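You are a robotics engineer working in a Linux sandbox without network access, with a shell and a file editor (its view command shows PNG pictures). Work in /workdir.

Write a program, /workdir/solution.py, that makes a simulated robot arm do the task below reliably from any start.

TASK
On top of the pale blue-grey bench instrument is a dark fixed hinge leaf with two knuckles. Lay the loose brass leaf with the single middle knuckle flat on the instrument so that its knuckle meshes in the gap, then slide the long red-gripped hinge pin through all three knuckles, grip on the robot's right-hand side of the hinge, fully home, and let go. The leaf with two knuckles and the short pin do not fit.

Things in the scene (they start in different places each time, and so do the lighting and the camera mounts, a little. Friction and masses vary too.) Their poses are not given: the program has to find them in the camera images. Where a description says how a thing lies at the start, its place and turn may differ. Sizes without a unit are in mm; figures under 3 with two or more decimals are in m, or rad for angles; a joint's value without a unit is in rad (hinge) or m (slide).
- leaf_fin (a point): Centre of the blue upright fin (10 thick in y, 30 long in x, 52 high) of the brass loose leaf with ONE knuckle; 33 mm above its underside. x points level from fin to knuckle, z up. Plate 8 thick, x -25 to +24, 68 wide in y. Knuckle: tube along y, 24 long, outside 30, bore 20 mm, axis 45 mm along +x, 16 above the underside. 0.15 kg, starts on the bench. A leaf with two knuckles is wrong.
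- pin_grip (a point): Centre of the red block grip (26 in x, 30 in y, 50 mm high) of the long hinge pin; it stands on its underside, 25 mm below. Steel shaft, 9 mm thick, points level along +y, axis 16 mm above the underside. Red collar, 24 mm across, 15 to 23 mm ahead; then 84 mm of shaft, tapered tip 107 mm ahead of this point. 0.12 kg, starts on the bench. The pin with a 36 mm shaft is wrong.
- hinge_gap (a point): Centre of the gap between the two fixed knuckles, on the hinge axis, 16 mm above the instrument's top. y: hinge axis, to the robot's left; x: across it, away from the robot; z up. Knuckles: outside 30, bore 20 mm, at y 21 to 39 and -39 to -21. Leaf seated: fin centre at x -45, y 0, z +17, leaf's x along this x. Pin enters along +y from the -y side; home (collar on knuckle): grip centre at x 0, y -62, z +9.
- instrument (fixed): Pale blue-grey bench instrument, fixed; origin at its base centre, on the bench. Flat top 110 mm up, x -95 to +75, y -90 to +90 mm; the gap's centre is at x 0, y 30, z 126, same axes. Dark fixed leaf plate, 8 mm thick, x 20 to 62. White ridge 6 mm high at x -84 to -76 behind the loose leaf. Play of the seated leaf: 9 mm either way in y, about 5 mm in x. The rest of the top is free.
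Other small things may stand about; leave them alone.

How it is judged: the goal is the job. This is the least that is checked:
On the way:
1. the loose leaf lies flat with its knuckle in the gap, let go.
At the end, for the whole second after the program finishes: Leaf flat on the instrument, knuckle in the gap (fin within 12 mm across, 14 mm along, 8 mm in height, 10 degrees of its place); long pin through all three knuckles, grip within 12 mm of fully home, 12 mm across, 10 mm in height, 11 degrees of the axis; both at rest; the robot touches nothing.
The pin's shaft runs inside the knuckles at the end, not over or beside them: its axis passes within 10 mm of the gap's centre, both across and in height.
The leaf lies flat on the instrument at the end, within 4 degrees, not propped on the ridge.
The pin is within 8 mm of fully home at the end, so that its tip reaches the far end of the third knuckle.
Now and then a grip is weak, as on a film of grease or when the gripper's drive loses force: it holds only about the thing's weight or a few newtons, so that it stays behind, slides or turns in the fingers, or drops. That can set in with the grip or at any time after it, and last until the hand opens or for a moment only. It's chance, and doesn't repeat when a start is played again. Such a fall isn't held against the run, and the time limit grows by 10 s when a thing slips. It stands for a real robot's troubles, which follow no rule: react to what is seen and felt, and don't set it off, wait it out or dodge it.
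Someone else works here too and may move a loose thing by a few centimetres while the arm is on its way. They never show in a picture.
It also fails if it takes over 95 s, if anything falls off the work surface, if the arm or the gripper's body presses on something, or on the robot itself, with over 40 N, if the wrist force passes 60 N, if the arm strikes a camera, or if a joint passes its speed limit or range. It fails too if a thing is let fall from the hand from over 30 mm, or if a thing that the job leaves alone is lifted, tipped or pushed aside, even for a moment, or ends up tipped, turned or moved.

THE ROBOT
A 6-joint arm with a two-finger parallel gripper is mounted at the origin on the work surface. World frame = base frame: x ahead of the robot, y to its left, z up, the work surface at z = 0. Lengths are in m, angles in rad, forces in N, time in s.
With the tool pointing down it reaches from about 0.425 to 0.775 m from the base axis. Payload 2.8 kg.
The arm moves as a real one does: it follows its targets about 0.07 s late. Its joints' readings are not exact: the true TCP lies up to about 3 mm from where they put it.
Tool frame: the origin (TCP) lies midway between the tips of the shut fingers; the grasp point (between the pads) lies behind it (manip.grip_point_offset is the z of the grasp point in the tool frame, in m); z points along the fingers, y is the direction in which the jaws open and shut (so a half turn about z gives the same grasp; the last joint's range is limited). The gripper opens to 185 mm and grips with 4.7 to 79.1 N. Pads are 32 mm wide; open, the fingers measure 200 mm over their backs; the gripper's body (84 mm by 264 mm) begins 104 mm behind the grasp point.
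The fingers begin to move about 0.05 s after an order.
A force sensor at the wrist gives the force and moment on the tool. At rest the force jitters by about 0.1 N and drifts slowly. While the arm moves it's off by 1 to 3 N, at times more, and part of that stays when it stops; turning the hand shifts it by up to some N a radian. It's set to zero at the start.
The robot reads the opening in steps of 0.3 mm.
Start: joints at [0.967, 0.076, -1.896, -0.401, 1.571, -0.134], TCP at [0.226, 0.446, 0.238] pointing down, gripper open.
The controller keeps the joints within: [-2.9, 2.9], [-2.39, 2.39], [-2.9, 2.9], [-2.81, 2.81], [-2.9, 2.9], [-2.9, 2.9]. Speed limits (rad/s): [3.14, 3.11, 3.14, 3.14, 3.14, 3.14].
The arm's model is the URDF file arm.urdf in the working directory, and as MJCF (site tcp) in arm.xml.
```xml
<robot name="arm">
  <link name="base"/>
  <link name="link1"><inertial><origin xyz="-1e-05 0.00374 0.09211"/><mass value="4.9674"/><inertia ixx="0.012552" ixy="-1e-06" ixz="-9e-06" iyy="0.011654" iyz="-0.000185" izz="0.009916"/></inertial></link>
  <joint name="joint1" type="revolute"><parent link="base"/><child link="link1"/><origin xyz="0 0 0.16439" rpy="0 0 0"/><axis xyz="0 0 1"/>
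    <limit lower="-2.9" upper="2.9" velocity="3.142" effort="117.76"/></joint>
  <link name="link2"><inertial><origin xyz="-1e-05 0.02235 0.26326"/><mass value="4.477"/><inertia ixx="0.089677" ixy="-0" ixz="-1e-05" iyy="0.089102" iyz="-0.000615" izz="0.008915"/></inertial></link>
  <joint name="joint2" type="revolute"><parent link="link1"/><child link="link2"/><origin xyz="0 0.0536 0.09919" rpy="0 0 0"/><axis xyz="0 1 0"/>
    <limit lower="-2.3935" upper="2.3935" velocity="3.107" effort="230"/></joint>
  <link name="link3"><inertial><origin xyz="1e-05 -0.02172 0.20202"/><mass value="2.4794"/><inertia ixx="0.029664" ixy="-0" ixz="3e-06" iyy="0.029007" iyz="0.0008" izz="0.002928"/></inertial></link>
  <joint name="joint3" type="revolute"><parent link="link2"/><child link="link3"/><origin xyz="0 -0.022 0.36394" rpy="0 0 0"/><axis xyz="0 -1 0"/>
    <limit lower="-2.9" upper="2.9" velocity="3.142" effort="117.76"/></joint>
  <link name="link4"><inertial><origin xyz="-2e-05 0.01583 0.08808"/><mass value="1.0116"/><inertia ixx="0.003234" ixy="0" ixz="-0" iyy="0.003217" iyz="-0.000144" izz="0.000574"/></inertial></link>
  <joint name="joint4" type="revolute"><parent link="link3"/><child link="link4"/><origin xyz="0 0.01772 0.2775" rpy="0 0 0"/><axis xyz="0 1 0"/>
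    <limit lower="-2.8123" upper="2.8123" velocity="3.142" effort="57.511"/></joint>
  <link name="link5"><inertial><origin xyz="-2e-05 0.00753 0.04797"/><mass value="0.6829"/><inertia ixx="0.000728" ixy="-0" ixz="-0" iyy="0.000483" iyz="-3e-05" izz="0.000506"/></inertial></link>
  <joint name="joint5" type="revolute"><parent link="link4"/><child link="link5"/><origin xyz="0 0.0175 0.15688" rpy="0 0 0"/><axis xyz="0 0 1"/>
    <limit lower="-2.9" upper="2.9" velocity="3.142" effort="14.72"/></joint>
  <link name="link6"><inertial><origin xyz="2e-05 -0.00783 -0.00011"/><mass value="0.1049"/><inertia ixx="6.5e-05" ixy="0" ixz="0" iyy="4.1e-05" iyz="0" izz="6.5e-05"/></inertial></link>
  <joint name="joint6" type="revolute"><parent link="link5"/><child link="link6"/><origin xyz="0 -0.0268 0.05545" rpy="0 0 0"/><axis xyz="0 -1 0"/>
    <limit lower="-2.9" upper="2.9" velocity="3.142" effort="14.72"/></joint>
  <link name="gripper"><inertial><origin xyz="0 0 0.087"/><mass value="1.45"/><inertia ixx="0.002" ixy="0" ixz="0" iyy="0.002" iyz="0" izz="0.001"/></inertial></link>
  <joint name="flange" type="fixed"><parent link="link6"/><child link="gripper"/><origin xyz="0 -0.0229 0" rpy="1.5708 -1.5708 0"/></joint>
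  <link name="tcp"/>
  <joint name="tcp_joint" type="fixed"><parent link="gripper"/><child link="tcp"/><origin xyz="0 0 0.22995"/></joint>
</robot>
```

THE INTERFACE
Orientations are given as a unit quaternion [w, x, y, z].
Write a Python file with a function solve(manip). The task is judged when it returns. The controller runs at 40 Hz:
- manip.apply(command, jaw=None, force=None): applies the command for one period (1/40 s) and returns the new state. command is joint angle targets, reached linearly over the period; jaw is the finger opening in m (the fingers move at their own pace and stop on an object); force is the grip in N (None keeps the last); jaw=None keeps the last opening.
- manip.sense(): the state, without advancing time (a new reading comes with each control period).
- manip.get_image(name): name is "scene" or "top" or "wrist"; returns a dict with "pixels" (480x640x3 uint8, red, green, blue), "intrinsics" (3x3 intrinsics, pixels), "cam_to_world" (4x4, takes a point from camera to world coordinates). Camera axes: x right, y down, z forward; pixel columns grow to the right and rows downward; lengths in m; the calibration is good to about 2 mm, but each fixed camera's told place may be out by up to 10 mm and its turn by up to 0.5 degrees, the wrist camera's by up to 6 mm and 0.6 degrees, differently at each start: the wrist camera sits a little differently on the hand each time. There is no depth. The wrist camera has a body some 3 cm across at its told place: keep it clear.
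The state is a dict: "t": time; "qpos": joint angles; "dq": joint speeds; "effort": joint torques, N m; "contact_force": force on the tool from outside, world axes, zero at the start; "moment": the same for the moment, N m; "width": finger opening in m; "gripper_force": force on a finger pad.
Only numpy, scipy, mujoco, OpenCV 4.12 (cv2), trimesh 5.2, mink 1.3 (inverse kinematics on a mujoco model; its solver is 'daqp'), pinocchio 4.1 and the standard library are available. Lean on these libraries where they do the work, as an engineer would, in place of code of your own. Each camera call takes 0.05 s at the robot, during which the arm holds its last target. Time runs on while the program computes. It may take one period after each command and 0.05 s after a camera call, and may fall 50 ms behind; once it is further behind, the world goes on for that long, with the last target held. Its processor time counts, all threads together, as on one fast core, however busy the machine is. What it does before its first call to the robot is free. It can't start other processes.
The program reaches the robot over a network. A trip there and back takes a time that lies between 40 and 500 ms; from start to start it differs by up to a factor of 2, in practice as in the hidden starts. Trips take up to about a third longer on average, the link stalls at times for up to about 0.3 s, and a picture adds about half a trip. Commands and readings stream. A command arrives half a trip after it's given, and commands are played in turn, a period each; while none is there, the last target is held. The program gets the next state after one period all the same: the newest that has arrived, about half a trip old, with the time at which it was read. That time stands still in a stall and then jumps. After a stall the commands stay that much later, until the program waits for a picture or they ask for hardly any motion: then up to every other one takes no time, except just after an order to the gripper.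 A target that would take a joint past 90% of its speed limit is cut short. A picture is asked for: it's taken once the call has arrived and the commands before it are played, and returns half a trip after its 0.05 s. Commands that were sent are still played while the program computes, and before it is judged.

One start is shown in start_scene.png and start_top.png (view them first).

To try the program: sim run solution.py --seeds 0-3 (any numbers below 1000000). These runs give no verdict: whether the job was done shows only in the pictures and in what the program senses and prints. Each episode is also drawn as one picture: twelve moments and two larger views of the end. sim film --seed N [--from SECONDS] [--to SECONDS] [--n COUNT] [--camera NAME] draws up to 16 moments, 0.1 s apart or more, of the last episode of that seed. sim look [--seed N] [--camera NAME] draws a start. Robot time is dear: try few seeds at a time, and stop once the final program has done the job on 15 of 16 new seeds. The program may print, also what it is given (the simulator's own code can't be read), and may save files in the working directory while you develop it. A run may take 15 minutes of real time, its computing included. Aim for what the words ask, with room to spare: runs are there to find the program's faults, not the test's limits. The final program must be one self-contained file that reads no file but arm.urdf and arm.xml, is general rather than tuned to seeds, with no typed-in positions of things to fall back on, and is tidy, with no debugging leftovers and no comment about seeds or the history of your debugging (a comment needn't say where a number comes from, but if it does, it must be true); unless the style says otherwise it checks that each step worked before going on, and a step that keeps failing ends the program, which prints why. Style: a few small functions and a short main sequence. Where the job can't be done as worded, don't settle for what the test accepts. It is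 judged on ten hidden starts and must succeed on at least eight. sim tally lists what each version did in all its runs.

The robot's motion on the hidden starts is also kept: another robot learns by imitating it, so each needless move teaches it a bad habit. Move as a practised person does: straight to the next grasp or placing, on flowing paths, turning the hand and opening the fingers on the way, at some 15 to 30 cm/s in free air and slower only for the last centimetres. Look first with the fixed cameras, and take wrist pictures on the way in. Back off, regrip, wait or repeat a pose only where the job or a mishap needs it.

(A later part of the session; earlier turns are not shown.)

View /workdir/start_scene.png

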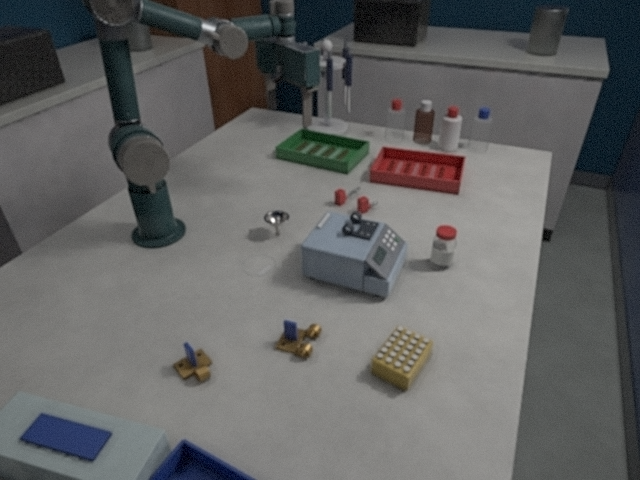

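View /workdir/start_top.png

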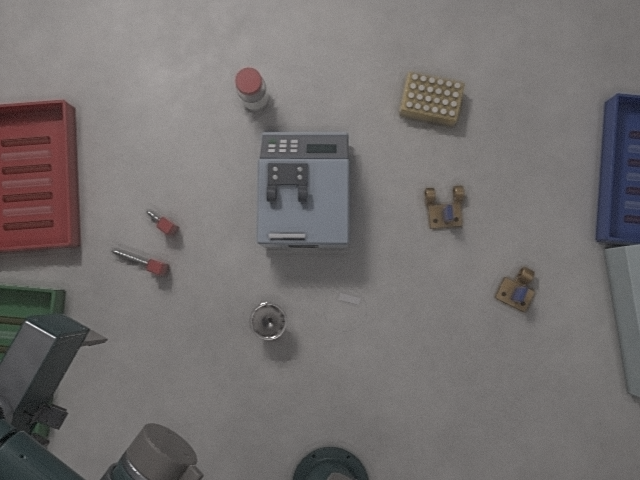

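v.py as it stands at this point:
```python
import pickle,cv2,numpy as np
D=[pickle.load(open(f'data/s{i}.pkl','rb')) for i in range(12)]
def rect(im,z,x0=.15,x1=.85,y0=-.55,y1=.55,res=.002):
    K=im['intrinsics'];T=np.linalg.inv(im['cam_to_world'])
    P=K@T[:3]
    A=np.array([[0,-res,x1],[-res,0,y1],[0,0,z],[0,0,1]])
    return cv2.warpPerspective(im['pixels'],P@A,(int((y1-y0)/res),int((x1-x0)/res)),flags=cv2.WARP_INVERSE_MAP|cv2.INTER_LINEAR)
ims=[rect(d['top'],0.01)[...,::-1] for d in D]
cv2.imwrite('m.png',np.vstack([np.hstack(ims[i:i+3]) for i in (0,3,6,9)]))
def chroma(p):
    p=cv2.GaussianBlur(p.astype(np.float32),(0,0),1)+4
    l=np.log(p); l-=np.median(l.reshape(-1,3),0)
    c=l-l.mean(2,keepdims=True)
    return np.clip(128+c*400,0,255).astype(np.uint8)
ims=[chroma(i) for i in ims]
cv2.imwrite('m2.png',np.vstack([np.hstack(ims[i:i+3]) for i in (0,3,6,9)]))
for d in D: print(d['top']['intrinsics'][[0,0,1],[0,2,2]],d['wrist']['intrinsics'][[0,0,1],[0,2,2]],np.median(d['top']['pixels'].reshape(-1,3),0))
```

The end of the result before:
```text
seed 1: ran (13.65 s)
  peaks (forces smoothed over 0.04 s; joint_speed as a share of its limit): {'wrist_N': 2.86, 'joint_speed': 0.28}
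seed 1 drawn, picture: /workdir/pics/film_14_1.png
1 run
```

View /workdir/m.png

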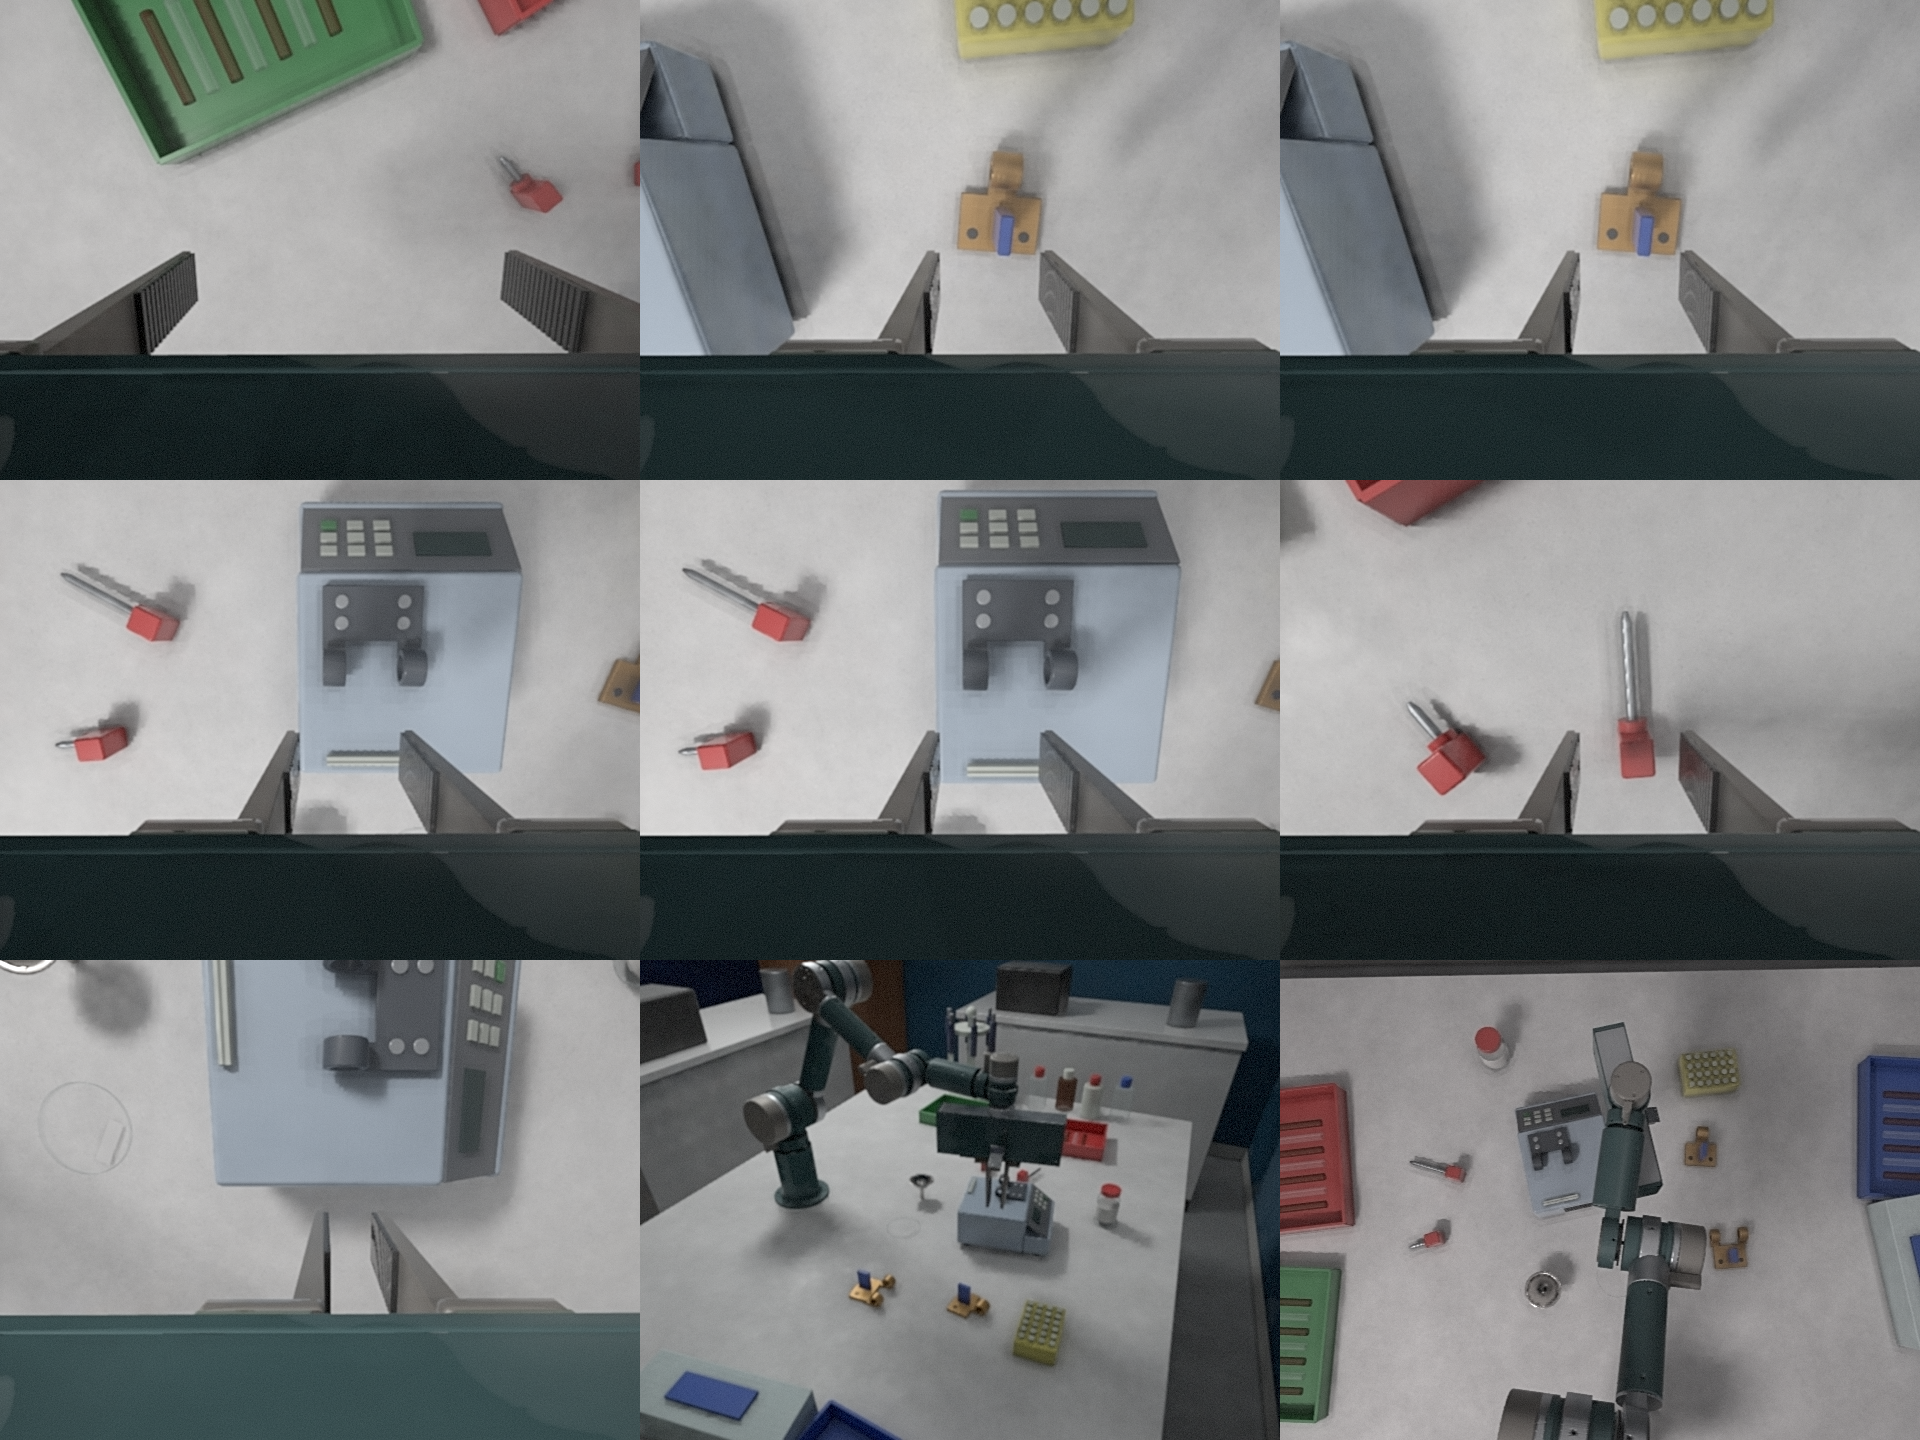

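```bash
cd /workdir; cat > v.py <<'E'
import pickle,cv2,numpy as np,mujoco
from scipy.spatial.transform import Rotation as Rot
np.set_printoptions(precision=2,suppress=True,linewidth=170)
m=mujoco.MjModel.from_xml_path('arm.xml'); d=mujoco.MjData(m)
def fk(q):
    d.qpos[:]=q; mujoco.mj_kinematics(m,d)
    T=np.eye(4);T[:3,:3]=d.site_xmat[0].reshape(3,3);T[:3,3]=d.site_xpos[0]; return T
D=[pickle.load(open(f'data/s{i}.pkl','rb')) for i in range(12)]
for x in D:
    C=np.linalg.inv(fk(x['s']['qpos']))@x['wrist']['cam_to_world']
    g=x['wrist']['pixels'].astype(float).mean(2)
    print(C[:3,3]*1e3,Rot.from_matrix(C[:3,:3]).as_euler('xyz',degrees=True),x['s']['width'])
o,l=pickle.load(open('data/p2.pkl','rb'))
for i in o[1:8]:
    T=fk(i['s']['qpos']);C=np.linalg.inv(T)@i['cam_to_world']
    print(i['tag'],C[:3,3]*1e3,Rot.from_matrix(C[:3,:3]).as_euler('xyz',degrees=True),(T[:3,3]-i['cur'][:3])*1e3,i['s']['width'],i['s']['contact_force'], (i['s']['qpos']-i['q'])*1e3)
for p,q,s in l[::12]: print(round(s['t'],2),(fk(s['qpos'])[:3,3]-p[:3])*1e3,s['contact_force'],s['moment'])
ims=[cv2.resize(x['wrist']['pixels'][220:400,:,::-1],None,fx=1,fy=1) for x in D]
cv2.imwrite('m.png',np.vstack([np.hstack(ims[i:i+3]) for i in (0,3,6,9)]))
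cr=[cv2.resize(i['pixels'][r:r+200,c:c+200,::-1],None,fx=3.2,fy=3.2,interpolation=cv2.INTER_CUBIC) for i,r,c in((o[2],130,260),(o[5],70,290),(o[7],115,250),(o[8],0,280),(o[8],180,250),(o[5],170,270))]
cv2.imwrite('m2.png',np.vstack([np.hstack(cr[:3]),np.hstack(cr[3:])]))
E
python3 v.py
```

View /workdir/m.png

View /workdir/m2.png

```text
[  67.31  -19.47 -207.58] [-12.07   0.07  89.98] 0.184667
[  67.34  -19.47 -207.65] [-12.06   0.07  89.99] 0.184667
[  67.31  -19.5  -207.57] [-12.07   0.07  89.98] 0.184667
[  67.31  -19.49 -207.57] [-12.07   0.07  89.98] 0.184667
[  67.31  -19.48 -207.57] [-12.07   0.07  89.98] 0.184667
[  67.35  -19.48 -207.71] [-12.05   0.07  89.99] 0.184667
[  67.31  -19.48 -207.57] [-12.07   0.07  89.99] 0.184667
[  67.35  -19.49 -207.66] [-12.06   0.07  89.98] 0.184667
[  67.31  -19.5  -207.58] [-12.07   0.07  89.98] 0.184667
[  67.29  -19.49 -207.57] [-12.07   0.07  89.99] 0.184667
[  67.32  -19.48 -207.64] [-12.06   0.07  89.98] 0.184667
[  67.31  -19.5  -207.57] [-12.07   0.07  89.98] 0.184667
start [  67.48  -19.46 -208.09] [-12.01   0.08  89.98] [ 0. -0.  0.] 0.184667 [-0.01  0.01  0.02] [-0.01 -0.    0.    0.01 -0.    0.  ]
leaf [  67.42  -19.46 -207.79] [-12.07   0.05  90.01] [ 0.69 -1.09  2.1 ] 0.060088 [-1.65  0.1  -0.12] [-1.14 -2.45  1.43  0.24 -0.    0.83]
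leaf2 [  67.48  -19.45 -208.07] [-12.02   0.08  89.99] [ 0.72 -1.1   2.13] 0.060088 [-1.67  0.19 -0.12] [-1.14 -2.44  1.45  0.12  0.01  0.44]
inst [  67.6   -19.49 -207.7 ] [-12.06   0.07  89.95] [ 0.01 -0.22 -0.5 ] 0.060088 [-1.1  -0.44 -0.08] [-0.39  1.08  0.5   0.65  0.   -0.95]
inst2 [  67.44  -19.46 -207.96] [-12.04   0.07  89.99] [-0.44 -0.25 -0.35] 0.060088 [-1.34 -0.23  0.11] [-0.38 -0.36 -1.38 -0.31  0.   -0.15]
pin [  67.58  -19.33 -208.28] [-12.01   0.08  90.01] [0.61 1.15 1.07] 0.060088 [0.13 0.13 0.25] [1.17 0.09 3.03 0.84 0.03 0.91]
ins [  67.5   -19.52 -207.93] [-12.     0.03  89.99] [0.22 0.25 1.32] 0.0259 [0.75 0.56 0.  ] [ 0.46 -2.06  0.42  0.66  0.01  0.06]
0.33 [ 0. -0. -0.] [-0.01  0.03  0.  ] [-0.01 -0.01  0.01]
0.64 [-10.45  14.85   0.67] [-0.84  1.04 -0.22] [0.1  0.08 0.01]
0.94 [-25.92  33.96   0.29] [-1.07  1.01 -0.29] [0.02 0.01 0.  ]
1.23 [-26.26  35.62   1.15] [-0.84  0.65  0.11] [-0.01  0.01  0.  ]
1.53 [-25.61  35.67   1.64] [-1.31  0.83 -0.01] [-0.01 -0.01  0.01]
1.84 [-32.56  40.19   0.58] [-0.69  0.59  3.02] [-0.01  0.01  0.  ]
2.14 [-32.13  40.25   0.92] [-0.96  2.5  -0.74] [-0.02  0.02 -0.01]
2.43 [-31.    43.28   2.24] [-2.26 -1.78 -0.02] [-0.01  0.01 -0.  ]
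2.73 [-15.    52.99  10.27] [-0.32 -1.34  1.69] [ 0.01 -0.05 -0.01]
3.03 [-14.86  51.75   9.49] [-0.97 -0.67 -0.25] [-0.01  0.01 -0.01]
3.33 [-10.71  36.24  23.3 ] [-2.58 -0.31 -1.12] [-0.06 -0.   -0.01]
3.63 [ 2.79 -1.86 51.57] [-0.47 -0.96 -0.64] [-0.1  -0.03 -0.02]
3.94 [-0.41 -0.6   2.74] [-2.12 -0.27 -2.63] [-0.02  0.01 -0.01]
4.58 [ -0.04  -0.77 -13.69] [-1.6  -0.1  -0.19] [-0.01  0.01 -0.01]
4.88 [ -2.3   -5.55 -44.76] [-1.21 -0.62 -0.37] [-0.02 -0.01 -0.01]
5.18 [ 11.09 -45.15  -0.05] [-0.06 -1.85  4.03] [-0.16 -0.1  -0.01]
5.49 [  8.05 -41.85  -2.  ] [-0.97 -0.09  0.1 ] [-0.02 -0.   -0.  ]
5.79 [  8.2  -41.79  -1.83] [-1.3   0.47 -0.9 ] [-0.02 -0.01 -0.  ]
6.08 [  6.29 -32.27  -1.8 ] [-0.58 -1.11  1.55] [ 0.05  0.01 -0.  ]
6.56 [ 0.01 -0.2  -0.37] [-1.17 -0.22 -0.03] [-0.02  0.   -0.  ]
6.85 [ 0.89 -0.12 14.91] [-1.3   0.27  0.75] [-0.01  0.01 -0.01]
7.15 [-0.97 -0.3   0.44] [-1.69  0.84 -0.87] [-0.02  0.01 -0.  ]
7.62 [ -4.9   -3.39 -10.51] [-1.95 -0.18 -0.69] [-0.01  0.04 -0.  ]
7.92 [ -6.36 -43.22  -2.14] [-1.42 -2.99  2.7 ] [-0.17 -0.01 -0.01]
8.22 [ -6.05 -46.25   0.95] [-1.15  0.58 -0.9 ] [-0.01  0.01  0.  ]
8.53 [ -3.67 -30.64  16.7 ] [-0.81  0.5  -0.13] [ 0.06 -0.    0.01]
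8.82 [ 3.13  2.31 47.81] [ 1.31 -0.61  0.93] [ 0.05 -0.02  0.01]
9.12 [-0.11  0.81  3.04] [-0.21  0.33 -1.05] [ 0.  0. -0.]
9.62 [-0.15  0.78 -6.96] [0.15 0.31 0.14] [-0.01  0.01  0.  ]
9.93 [ -3.99   0.1  -46.29] [-0.27  0.24 -2.03] [-0.01 -0.01  0.  ]
10.22 [-4.54 39.41 -7.62] [0.28 0.42 3.62] [ 0.13  0.04 -0.01]
10.53 [-5.56 45.33 -0.46] [ 0.57 -1.55 -0.3 ] [-0.01  0.   -0.  ]
10.82 [-5.24 45.05 -0.38] [-0.98  2.78  0.91] [-0.   -0.01  0.  ]
11.12 [-5.11 45.08 -0.4 ] [ 0.44  1.21 -0.47] [-0.   -0.   -0.01]
11.42 [-5.43 29.6  16.01] [ 1.6   0.84 -1.29] [-0.08  0.02 -0.01]
11.72 [-0.04  0.28  7.92] [ 0.79 -0.88 -1.08] [-0.04  0.02 -0.02]
```

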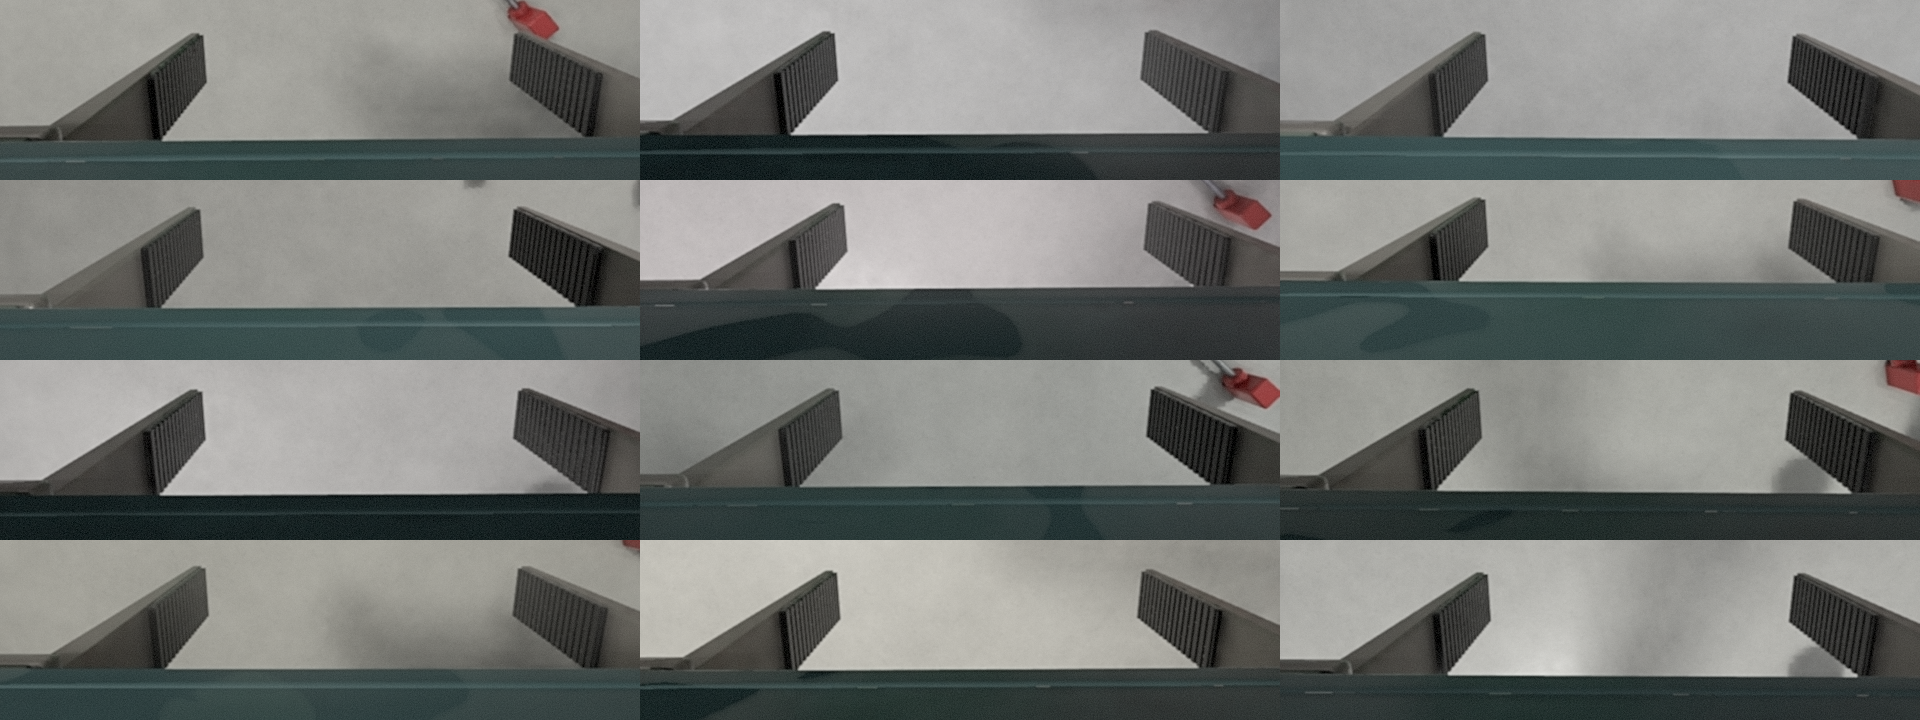

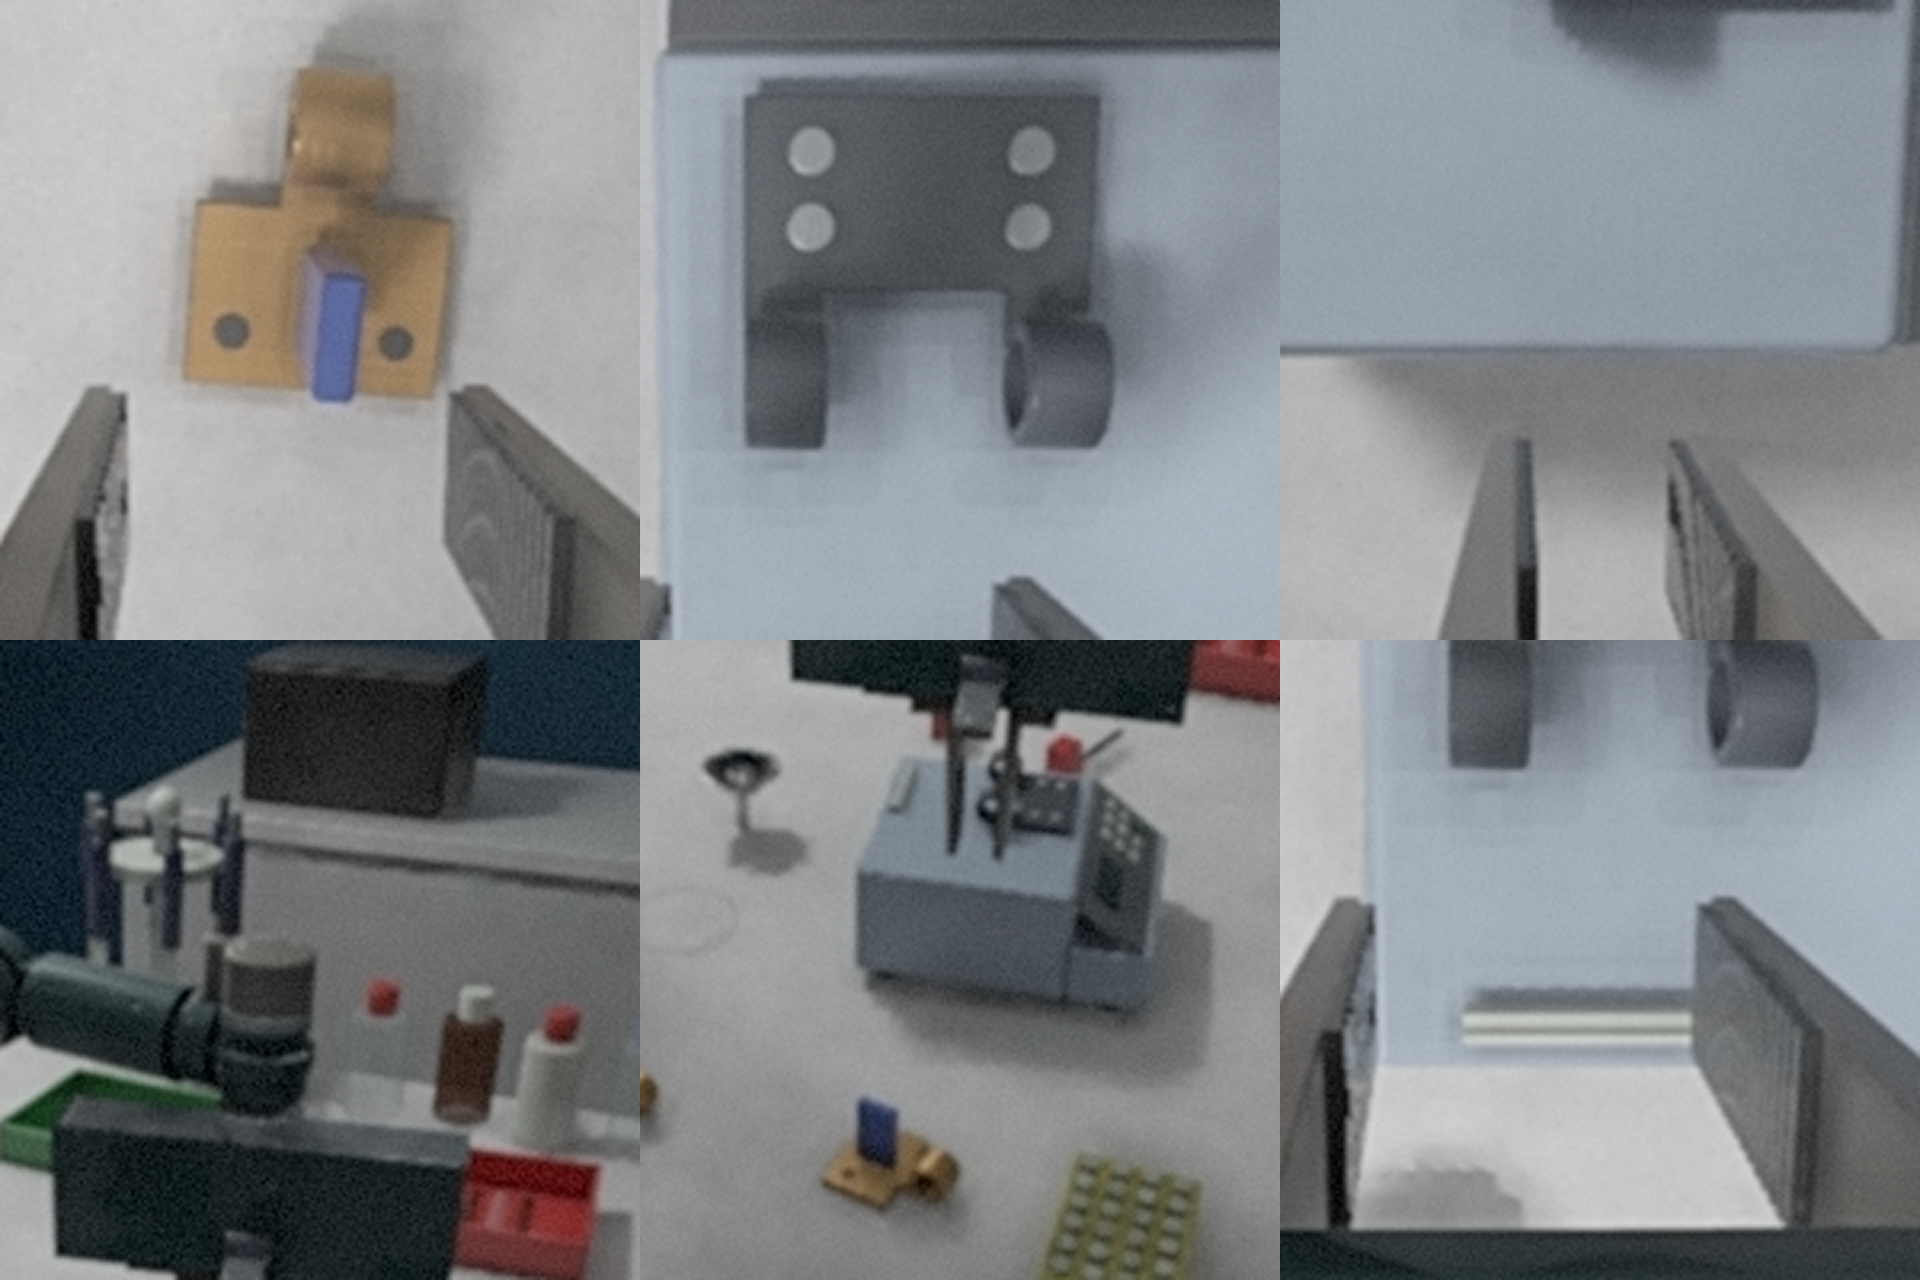

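```bash
cd /workdir; cat > v2.py <<'E'
import pickle,numpy as np
from scipy.optimize import least_squares
np.set_printoptions(precision=2,suppress=True,linewidth=170)
o,l=pickle.load(open('data/p2.pkl','rb'))
t=np.array([s['t'] for p,q,s in l]);Q=np.array([q for p,q,s in l]);M=np.array([s['qpos'] for p,q,s in l]);V=np.array([s['dq'] for p,q,s in l])
cuts=np.r_[0,np.where(np.diff(t)>.12)[0]+1,len(t)];print(cuts)
for a,b in zip(cuts[:-1],cuts[1:]):
    if b-a<45: continue
    tc=t[a]+np.arange(b-a)*.025
    def res(x):
        c=np.array([np.interp(t[a:b]-x[0],tc,Q[a:b,j]) for j in range(6)]).T
        return ((M[a:b]-c+x[1:7]*np.tanh(V[a:b]/.02)-x[7:13])*1e3).ravel()
    r=least_squares(res,np.r_[.15,np.zeros(12)],loss='soft_l1');print(r.x[0],r.x[1:7]*1e3,r.x[7:]*1e3,r.fun.reshape(-1,6).std(0))
for b in cuts[1:]:
    print('last dir',np.sign(Q[b-1]-Q[b-12]),(M[b-1]-Q[b-1])*1e3)
for i in o[2:9]: print((i['s']['qpos']-i['q'])*1e3)
E
python3 v2.py; python3 -c "
import pickle,cv2,numpy as np
x=pickle.load(open('data/s6.pkl','rb'))['wrist']['pixels'][...,::-1]
a=cv2.resize(x[240:365,110:230],None,fx=8,fy=8,interpolation=cv2.INTER_CUBIC);b=cv2.resize(x[240:365,495:615],None,fx=8,fy=8,interpolation=cv2.INTER_CUBIC)
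cv2.imwrite('m.png',np.hstack([a,b]))"
```

View /workdir/m.png

```text
[  0 145 227 253 327 424]
0.19819587103521888 [0.43 1.23 3.22 3.52 0.01 1.55] [-0.61 -4.37 -2.4  -2.14  0.01  0.38] [7.76 2.17 2.85 2.24 0.03 0.96]
0.166251908063801 [0.54 3.42 4.03 2.74 0.01 2.83] [-1.15  0.33 -2.04 -0.01  0.01  0.01] [0.68 1.27 1.57 2.01 0.02 0.44]
0.156183285021661 [1.33 2.92 4.14 3.17 0.   1.94] [ 0.47  0.43  1.33 -0.11  0.01  0.69] [1.   1.27 1.86 2.   0.03 1.38]
0.16340441729050123 [ 2.02  3.04  3.83  1.68 -0.    0.3 ] [ 1.04 -1.56 -1.23  1.07  0.01  0.29] [0.9  1.31 1.57 2.22 0.03 1.38]
last dir [ 1.  1. -1. -1. -1.  1.] [-1.14 -5.32  2.71  8.32  0.01  1.82]
last dir [ 1.  1.  1.  1. -1.  1.] [-1.58  2.64  1.    1.54  0.05 -3.59]
last dir [-1.  1. -1. -1.  1. -1.] [-0.38 -2.58 -0.22  4.13  0.01 -0.14]
last dir [ 1.  1. -1. -1. -1.  1.] [ 1.18 -0.19  4.74  5.63  0.02  1.95]
last dir [-1.  1. -1. -1.  1. -1.] [ 0.45 -3.73  1.54  6.49  0.02  0.26]
[-1.14 -2.45  1.43  0.24 -0.    0.83]
[-1.14 -2.44  1.45  0.12  0.01  0.44]
[-0.39  1.08  0.5   0.65  0.   -0.95]
[-0.38 -0.36 -1.38 -0.31  0.   -0.15]
[1.17 0.09 3.03 0.84 0.03 0.91]
[ 0.46 -2.06  0.42  0.66  0.01  0.06]
[ 0.43 -1.69  0.4   0.27  0.02  0.04]
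```

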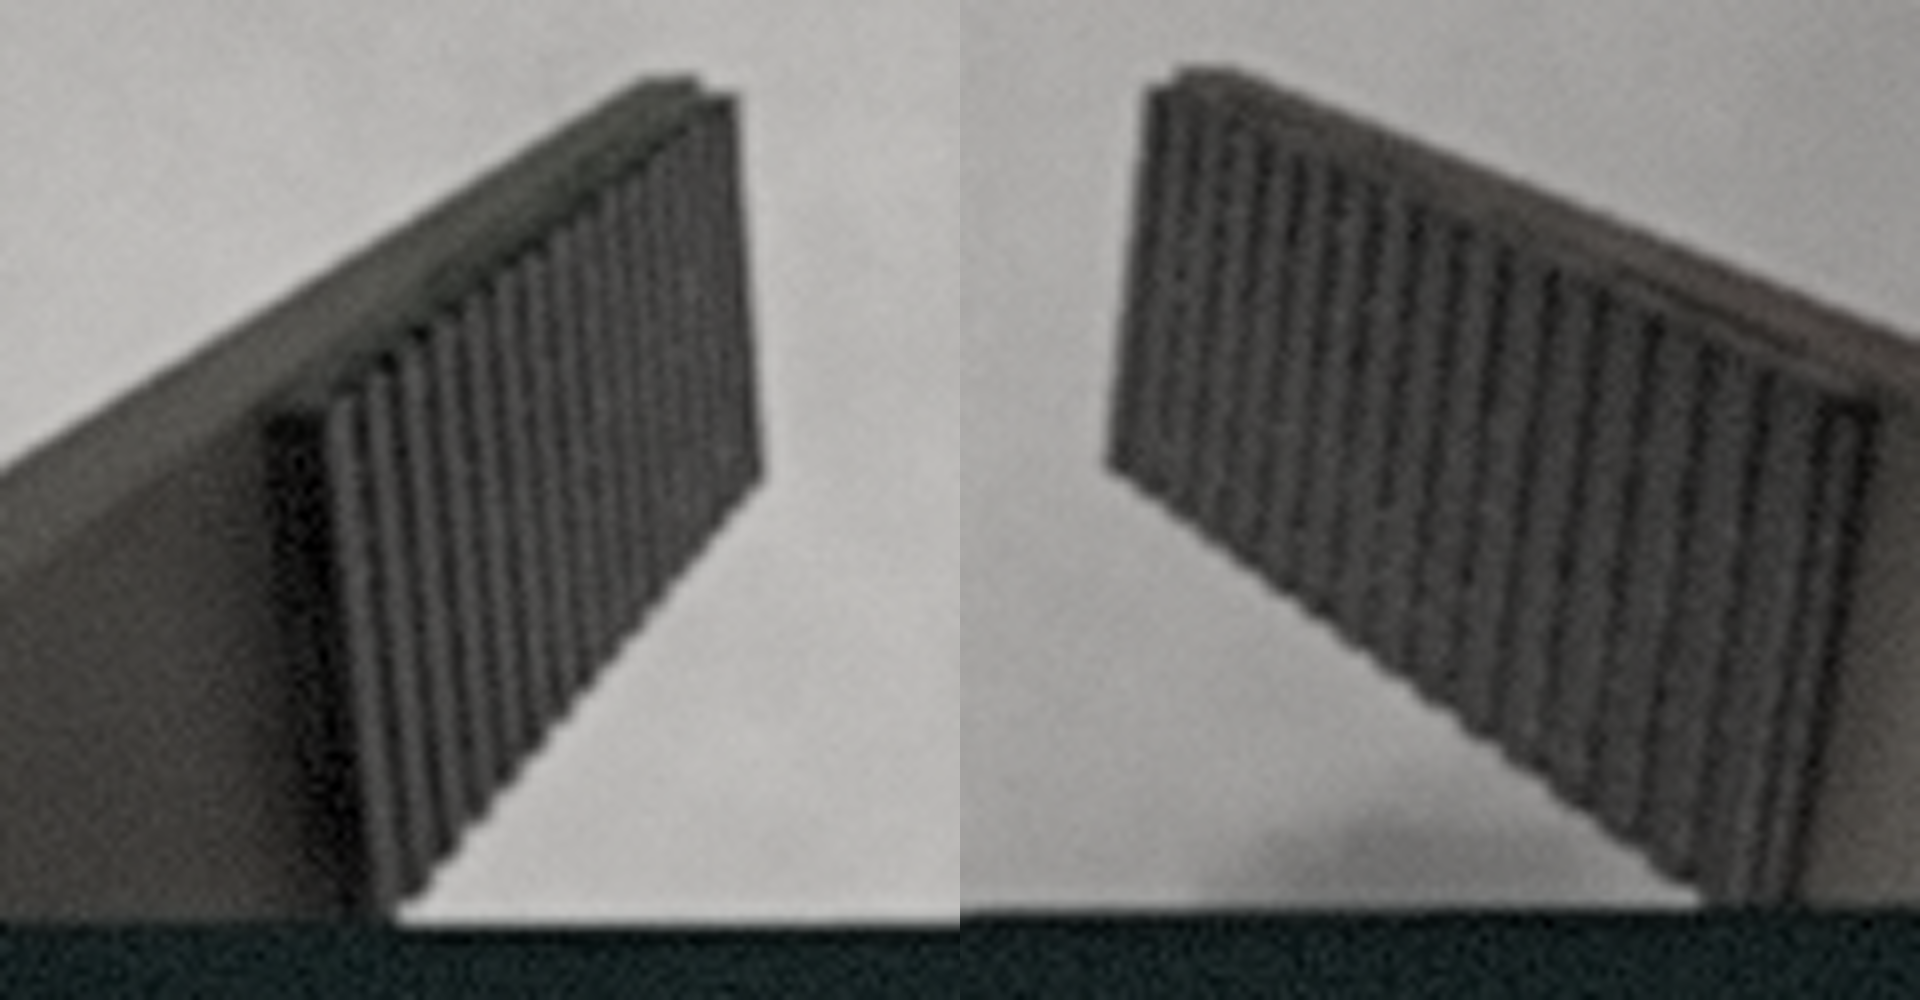

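```bash
cd /workdir; cat > cal.py <<'E'
import pickle,cv2,numpy as np
from scipy.optimize import least_squares
from scipy.ndimage import map_coordinates
from scipy.spatial.transform import Rotation as Rot
np.set_printoptions(precision=2,suppress=True,linewidth=170)
D=[pickle.load(open(f'data/s{i}.pkl','rb')) for i in range(12)]
o,l=pickle.load(open('data/p2.pkl','rb'))
obs=[(i,d['wrist']['pixels'],d['s']['width']) for i,d in enumerate(D)]+[(1,o[k]['pixels'],o[k]['s']['width']) for k in (2,6,7)]
K=D[0]['wrist']['intrinsics']
C0=np.eye(4);C0[:3,:3]=Rot.from_euler('xyz',[-12.01,.08,89.98],degrees=True).as_matrix();C0[:3,3]=[67.48,-19.46,-208.08]
def cam(x):
    C=C0.copy();C[:3,3]+=x[:3];C[:3,:3]=Rot.from_rotvec(np.radians(x[3:])).as_matrix()@C[:3,:3];return C
k1=[0]
def proj(C,P):
    p=(P-C[:3,3])@C[:3,:3];u=p[:,:2]/p[:,2:];u=u*(1+k1[0]*(u**2).sum(1,keepdims=True));return u*K[0,0]+K[:2,2]
def lines(g,w):
    e,z0,xr0,xr1,xf0,t0,xf1,t1,xb,zb=g[:10];h=w*500;L=[]
    for s in(-1,1):
        a=[([10,s*(h+e),z0],[-10,s*(h+e),z0],10),([xr0,s*(h+e),-4],[xr1,s*(h+e),-30],10),([xf1,s*(h+t1),-55],[xf0,s*(h+t0),-5],16)]
        if w<.1 and s<0: a=a[2:]
        L+=[(p,q,n) if s<0 else (q,p,n) for p,q,n in a]
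    L.append(([xb,-19-(15 if w>.1 else -25),zb],[xb,-19+(35 if w>.1 else 28),zb],20))
    P=np.vstack([np.linspace(p,q,n) for p,q,n in L]);Dr=np.vstack([np.tile(np.subtract(q,p)/np.linalg.norm(np.subtract(q,p)),(n,1)) for p,q,n in L])
    return P,Dr
def measure(px,C,g,w,R):
    P,Dr=lines(g,w);u=proj(C,P);t=proj(C,P+Dr)-u;t/=np.linalg.norm(t,axis=1,keepdims=True);n=np.c_[t[:,1],-t[:,0]]
    G=cv2.GaussianBlur(px.astype(np.float32).mean(2),(0,0),.8)
    s=np.arange(-R,R+.01,.25);q=u[:,None]+s[None,:,None]*n[:,None]
    v=map_coordinates(G,[q[...,1],q[...,0]],order=3,mode='nearest');d=np.gradient(v,axis=1)
    k=d.argmax(1);return u+s[k][:,None]*n,n,d.max(1)*4
g=np.array([0,0,-14,-14,15,7,15,12,40,-148.,0]);X=np.zeros((12,6))
g0=g.copy()
for it,R in enumerate((25,12,6,3,3)):
    M=[measure(px,cam(X[i]),g,w,R) for i,px,w in obs]
    def res(z):
        g=z[:11];X=z[11:].reshape(12,6);k1[0]=g[10]/100
        r=[((proj(cam(X[i]),lines(g,w)[0])-u)*n).sum(1)*(c>8)/(.5 if R<10 else 3) for (i,px,w),(u,n,c) in zip(obs,M)]
        return np.concatenate(r+[(X/[3,3,3,.3,.3,.3]).ravel(),(g-g0)/[1,3,3,3,3,3,3,5,20,20,3]])
    r=least_squares(res,np.r_[g,X.ravel()],loss='soft_l1');g=r.x[:11];X=r.x[11:].reshape(12,6);res(r.x)
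    print(g,np.median(abs(r.fun)))
print(X,X.mean(0),X.std(0))
cov=np.linalg.inv(r.jac.T@r.jac);print(np.sqrt(np.diag(cov))[:23])
print(r.fun[:92]*.5)
ims=[]
for (i,px,w),(u,n,c) in list(zip(obs,M))[9:]:
    im=cv2.resize(px[220:400,:,::-1],None,fx=1.5,fy=1.5)
    for p in proj(cam(X[i]),lines(g,w)[0]): cv2.circle(im,(int(p[0]*1.5),int((p[1]-220)*1.5)),1,(0,0,255),-1)
    ims.append(im)
cv2.imwrite('m.png',np.vstack([np.hstack(ims[i:i+2]) for i in (0,2,4)]))
E
python3 cal.py
```

View /workdir/m.png

```text
[  -0.04   -0.02  -15.6   -16.03   15.99    3.97   14.1    10.19   65.91 -207.37    0.  ] 0.08622534965343309
[  -0.05   -0.02  -15.61  -16.03   15.99    3.98   14.11   10.19   65.92 -207.38   -0.  ] 0.10180164786471158
[  -0.14   -2.5   -16.41  -16.33   13.89    7.27   14.05    9.78   58.39 -205.28   -0.52] 0.18242353192978156
[  -0.18   -1.49  -15.81  -15.72   14.47    7.46   14.54    9.98   61.27 -208.73   -0.47] 0.09097088164462974
[  -0.1     1.    -15.2   -15.13   15.18    7.55   15.17   10.09   61.77 -206.39   -0.25] 0.04544049620921517
[[ 2.28 -2.22  2.81 -0.14  0.25  0.37]
 [ 1.96  3.25  2.38 -0.07  0.09  0.22]
 [ 3.74 -1.96  0.71  0.2   0.05 -0.32]
 [ 1.77 -1.53  4.76 -0.01 -0.48 -0.5 ]
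 [-2.47  3.39 -4.94  1.06  0.25  0.4 ]
 [-4.69 -2.6  -0.44  0.06 -0.04 -0.25]
 [-0.1  -2.67  5.84 -0.08  0.13  0.19]
 [-1.11  0.61  2.87 -0.01  0.37  0.3 ]
 [ 1.01  0.66  2.99  0.15  0.07 -0.36]
 [ 0.09 -3.41  3.4   0.07 -0.23 -0.01]
 [ 2.95  2.63 -1.25 -0.2  -0.01  0.2 ]
 [ 4.01 -2.07 -0.39  0.39  0.07 -0.08]] [ 0.79 -0.49  1.56  0.12  0.04  0.01] [2.48 2.38 2.84 0.32 0.22 0.3 ]
[0.09 1.16 0.96 0.95 0.96 0.16 0.94 0.13 1.01 1.17 0.04 1.08 1.11 1.18 0.23 0.2  0.11 1.01 0.22 1.17 0.06 0.16 0.03]
[-0.   -0.    0.   -0.25  0.01  0.01  0.01  0.01  0.01  0.02  0.23 -0.02 -0.03  0.21 -0.04 -0.05 -0.06 -0.07 -0.08 -0.08  0.24  0.24 -0.01 -0.01 -0.01  0.24 -0.01 -0.01
 -0.01 -0.01 -0.01 -0.01 -0.01 -0.01 -0.26 -0.26  0.    0.01  0.01  0.02 -0.23  0.03  0.03  0.03  0.29  0.04  0.03 -0.22 -0.48 -0.24 -0.49 -0.25 -0.26 -0.01 -0.27 -0.27
  0.    0.    0.    0.    0.   -0.17 -0.18 -0.19 -0.2  -0.21 -0.47  0.02 -0.24 -0.   -0.02 -0.28  0.    0.    0.    0.    0.    0.    0.    0.    0.    0.    0.    0.
  0.    0.    0.    0.    0.    0.    0.    0.  ]
```

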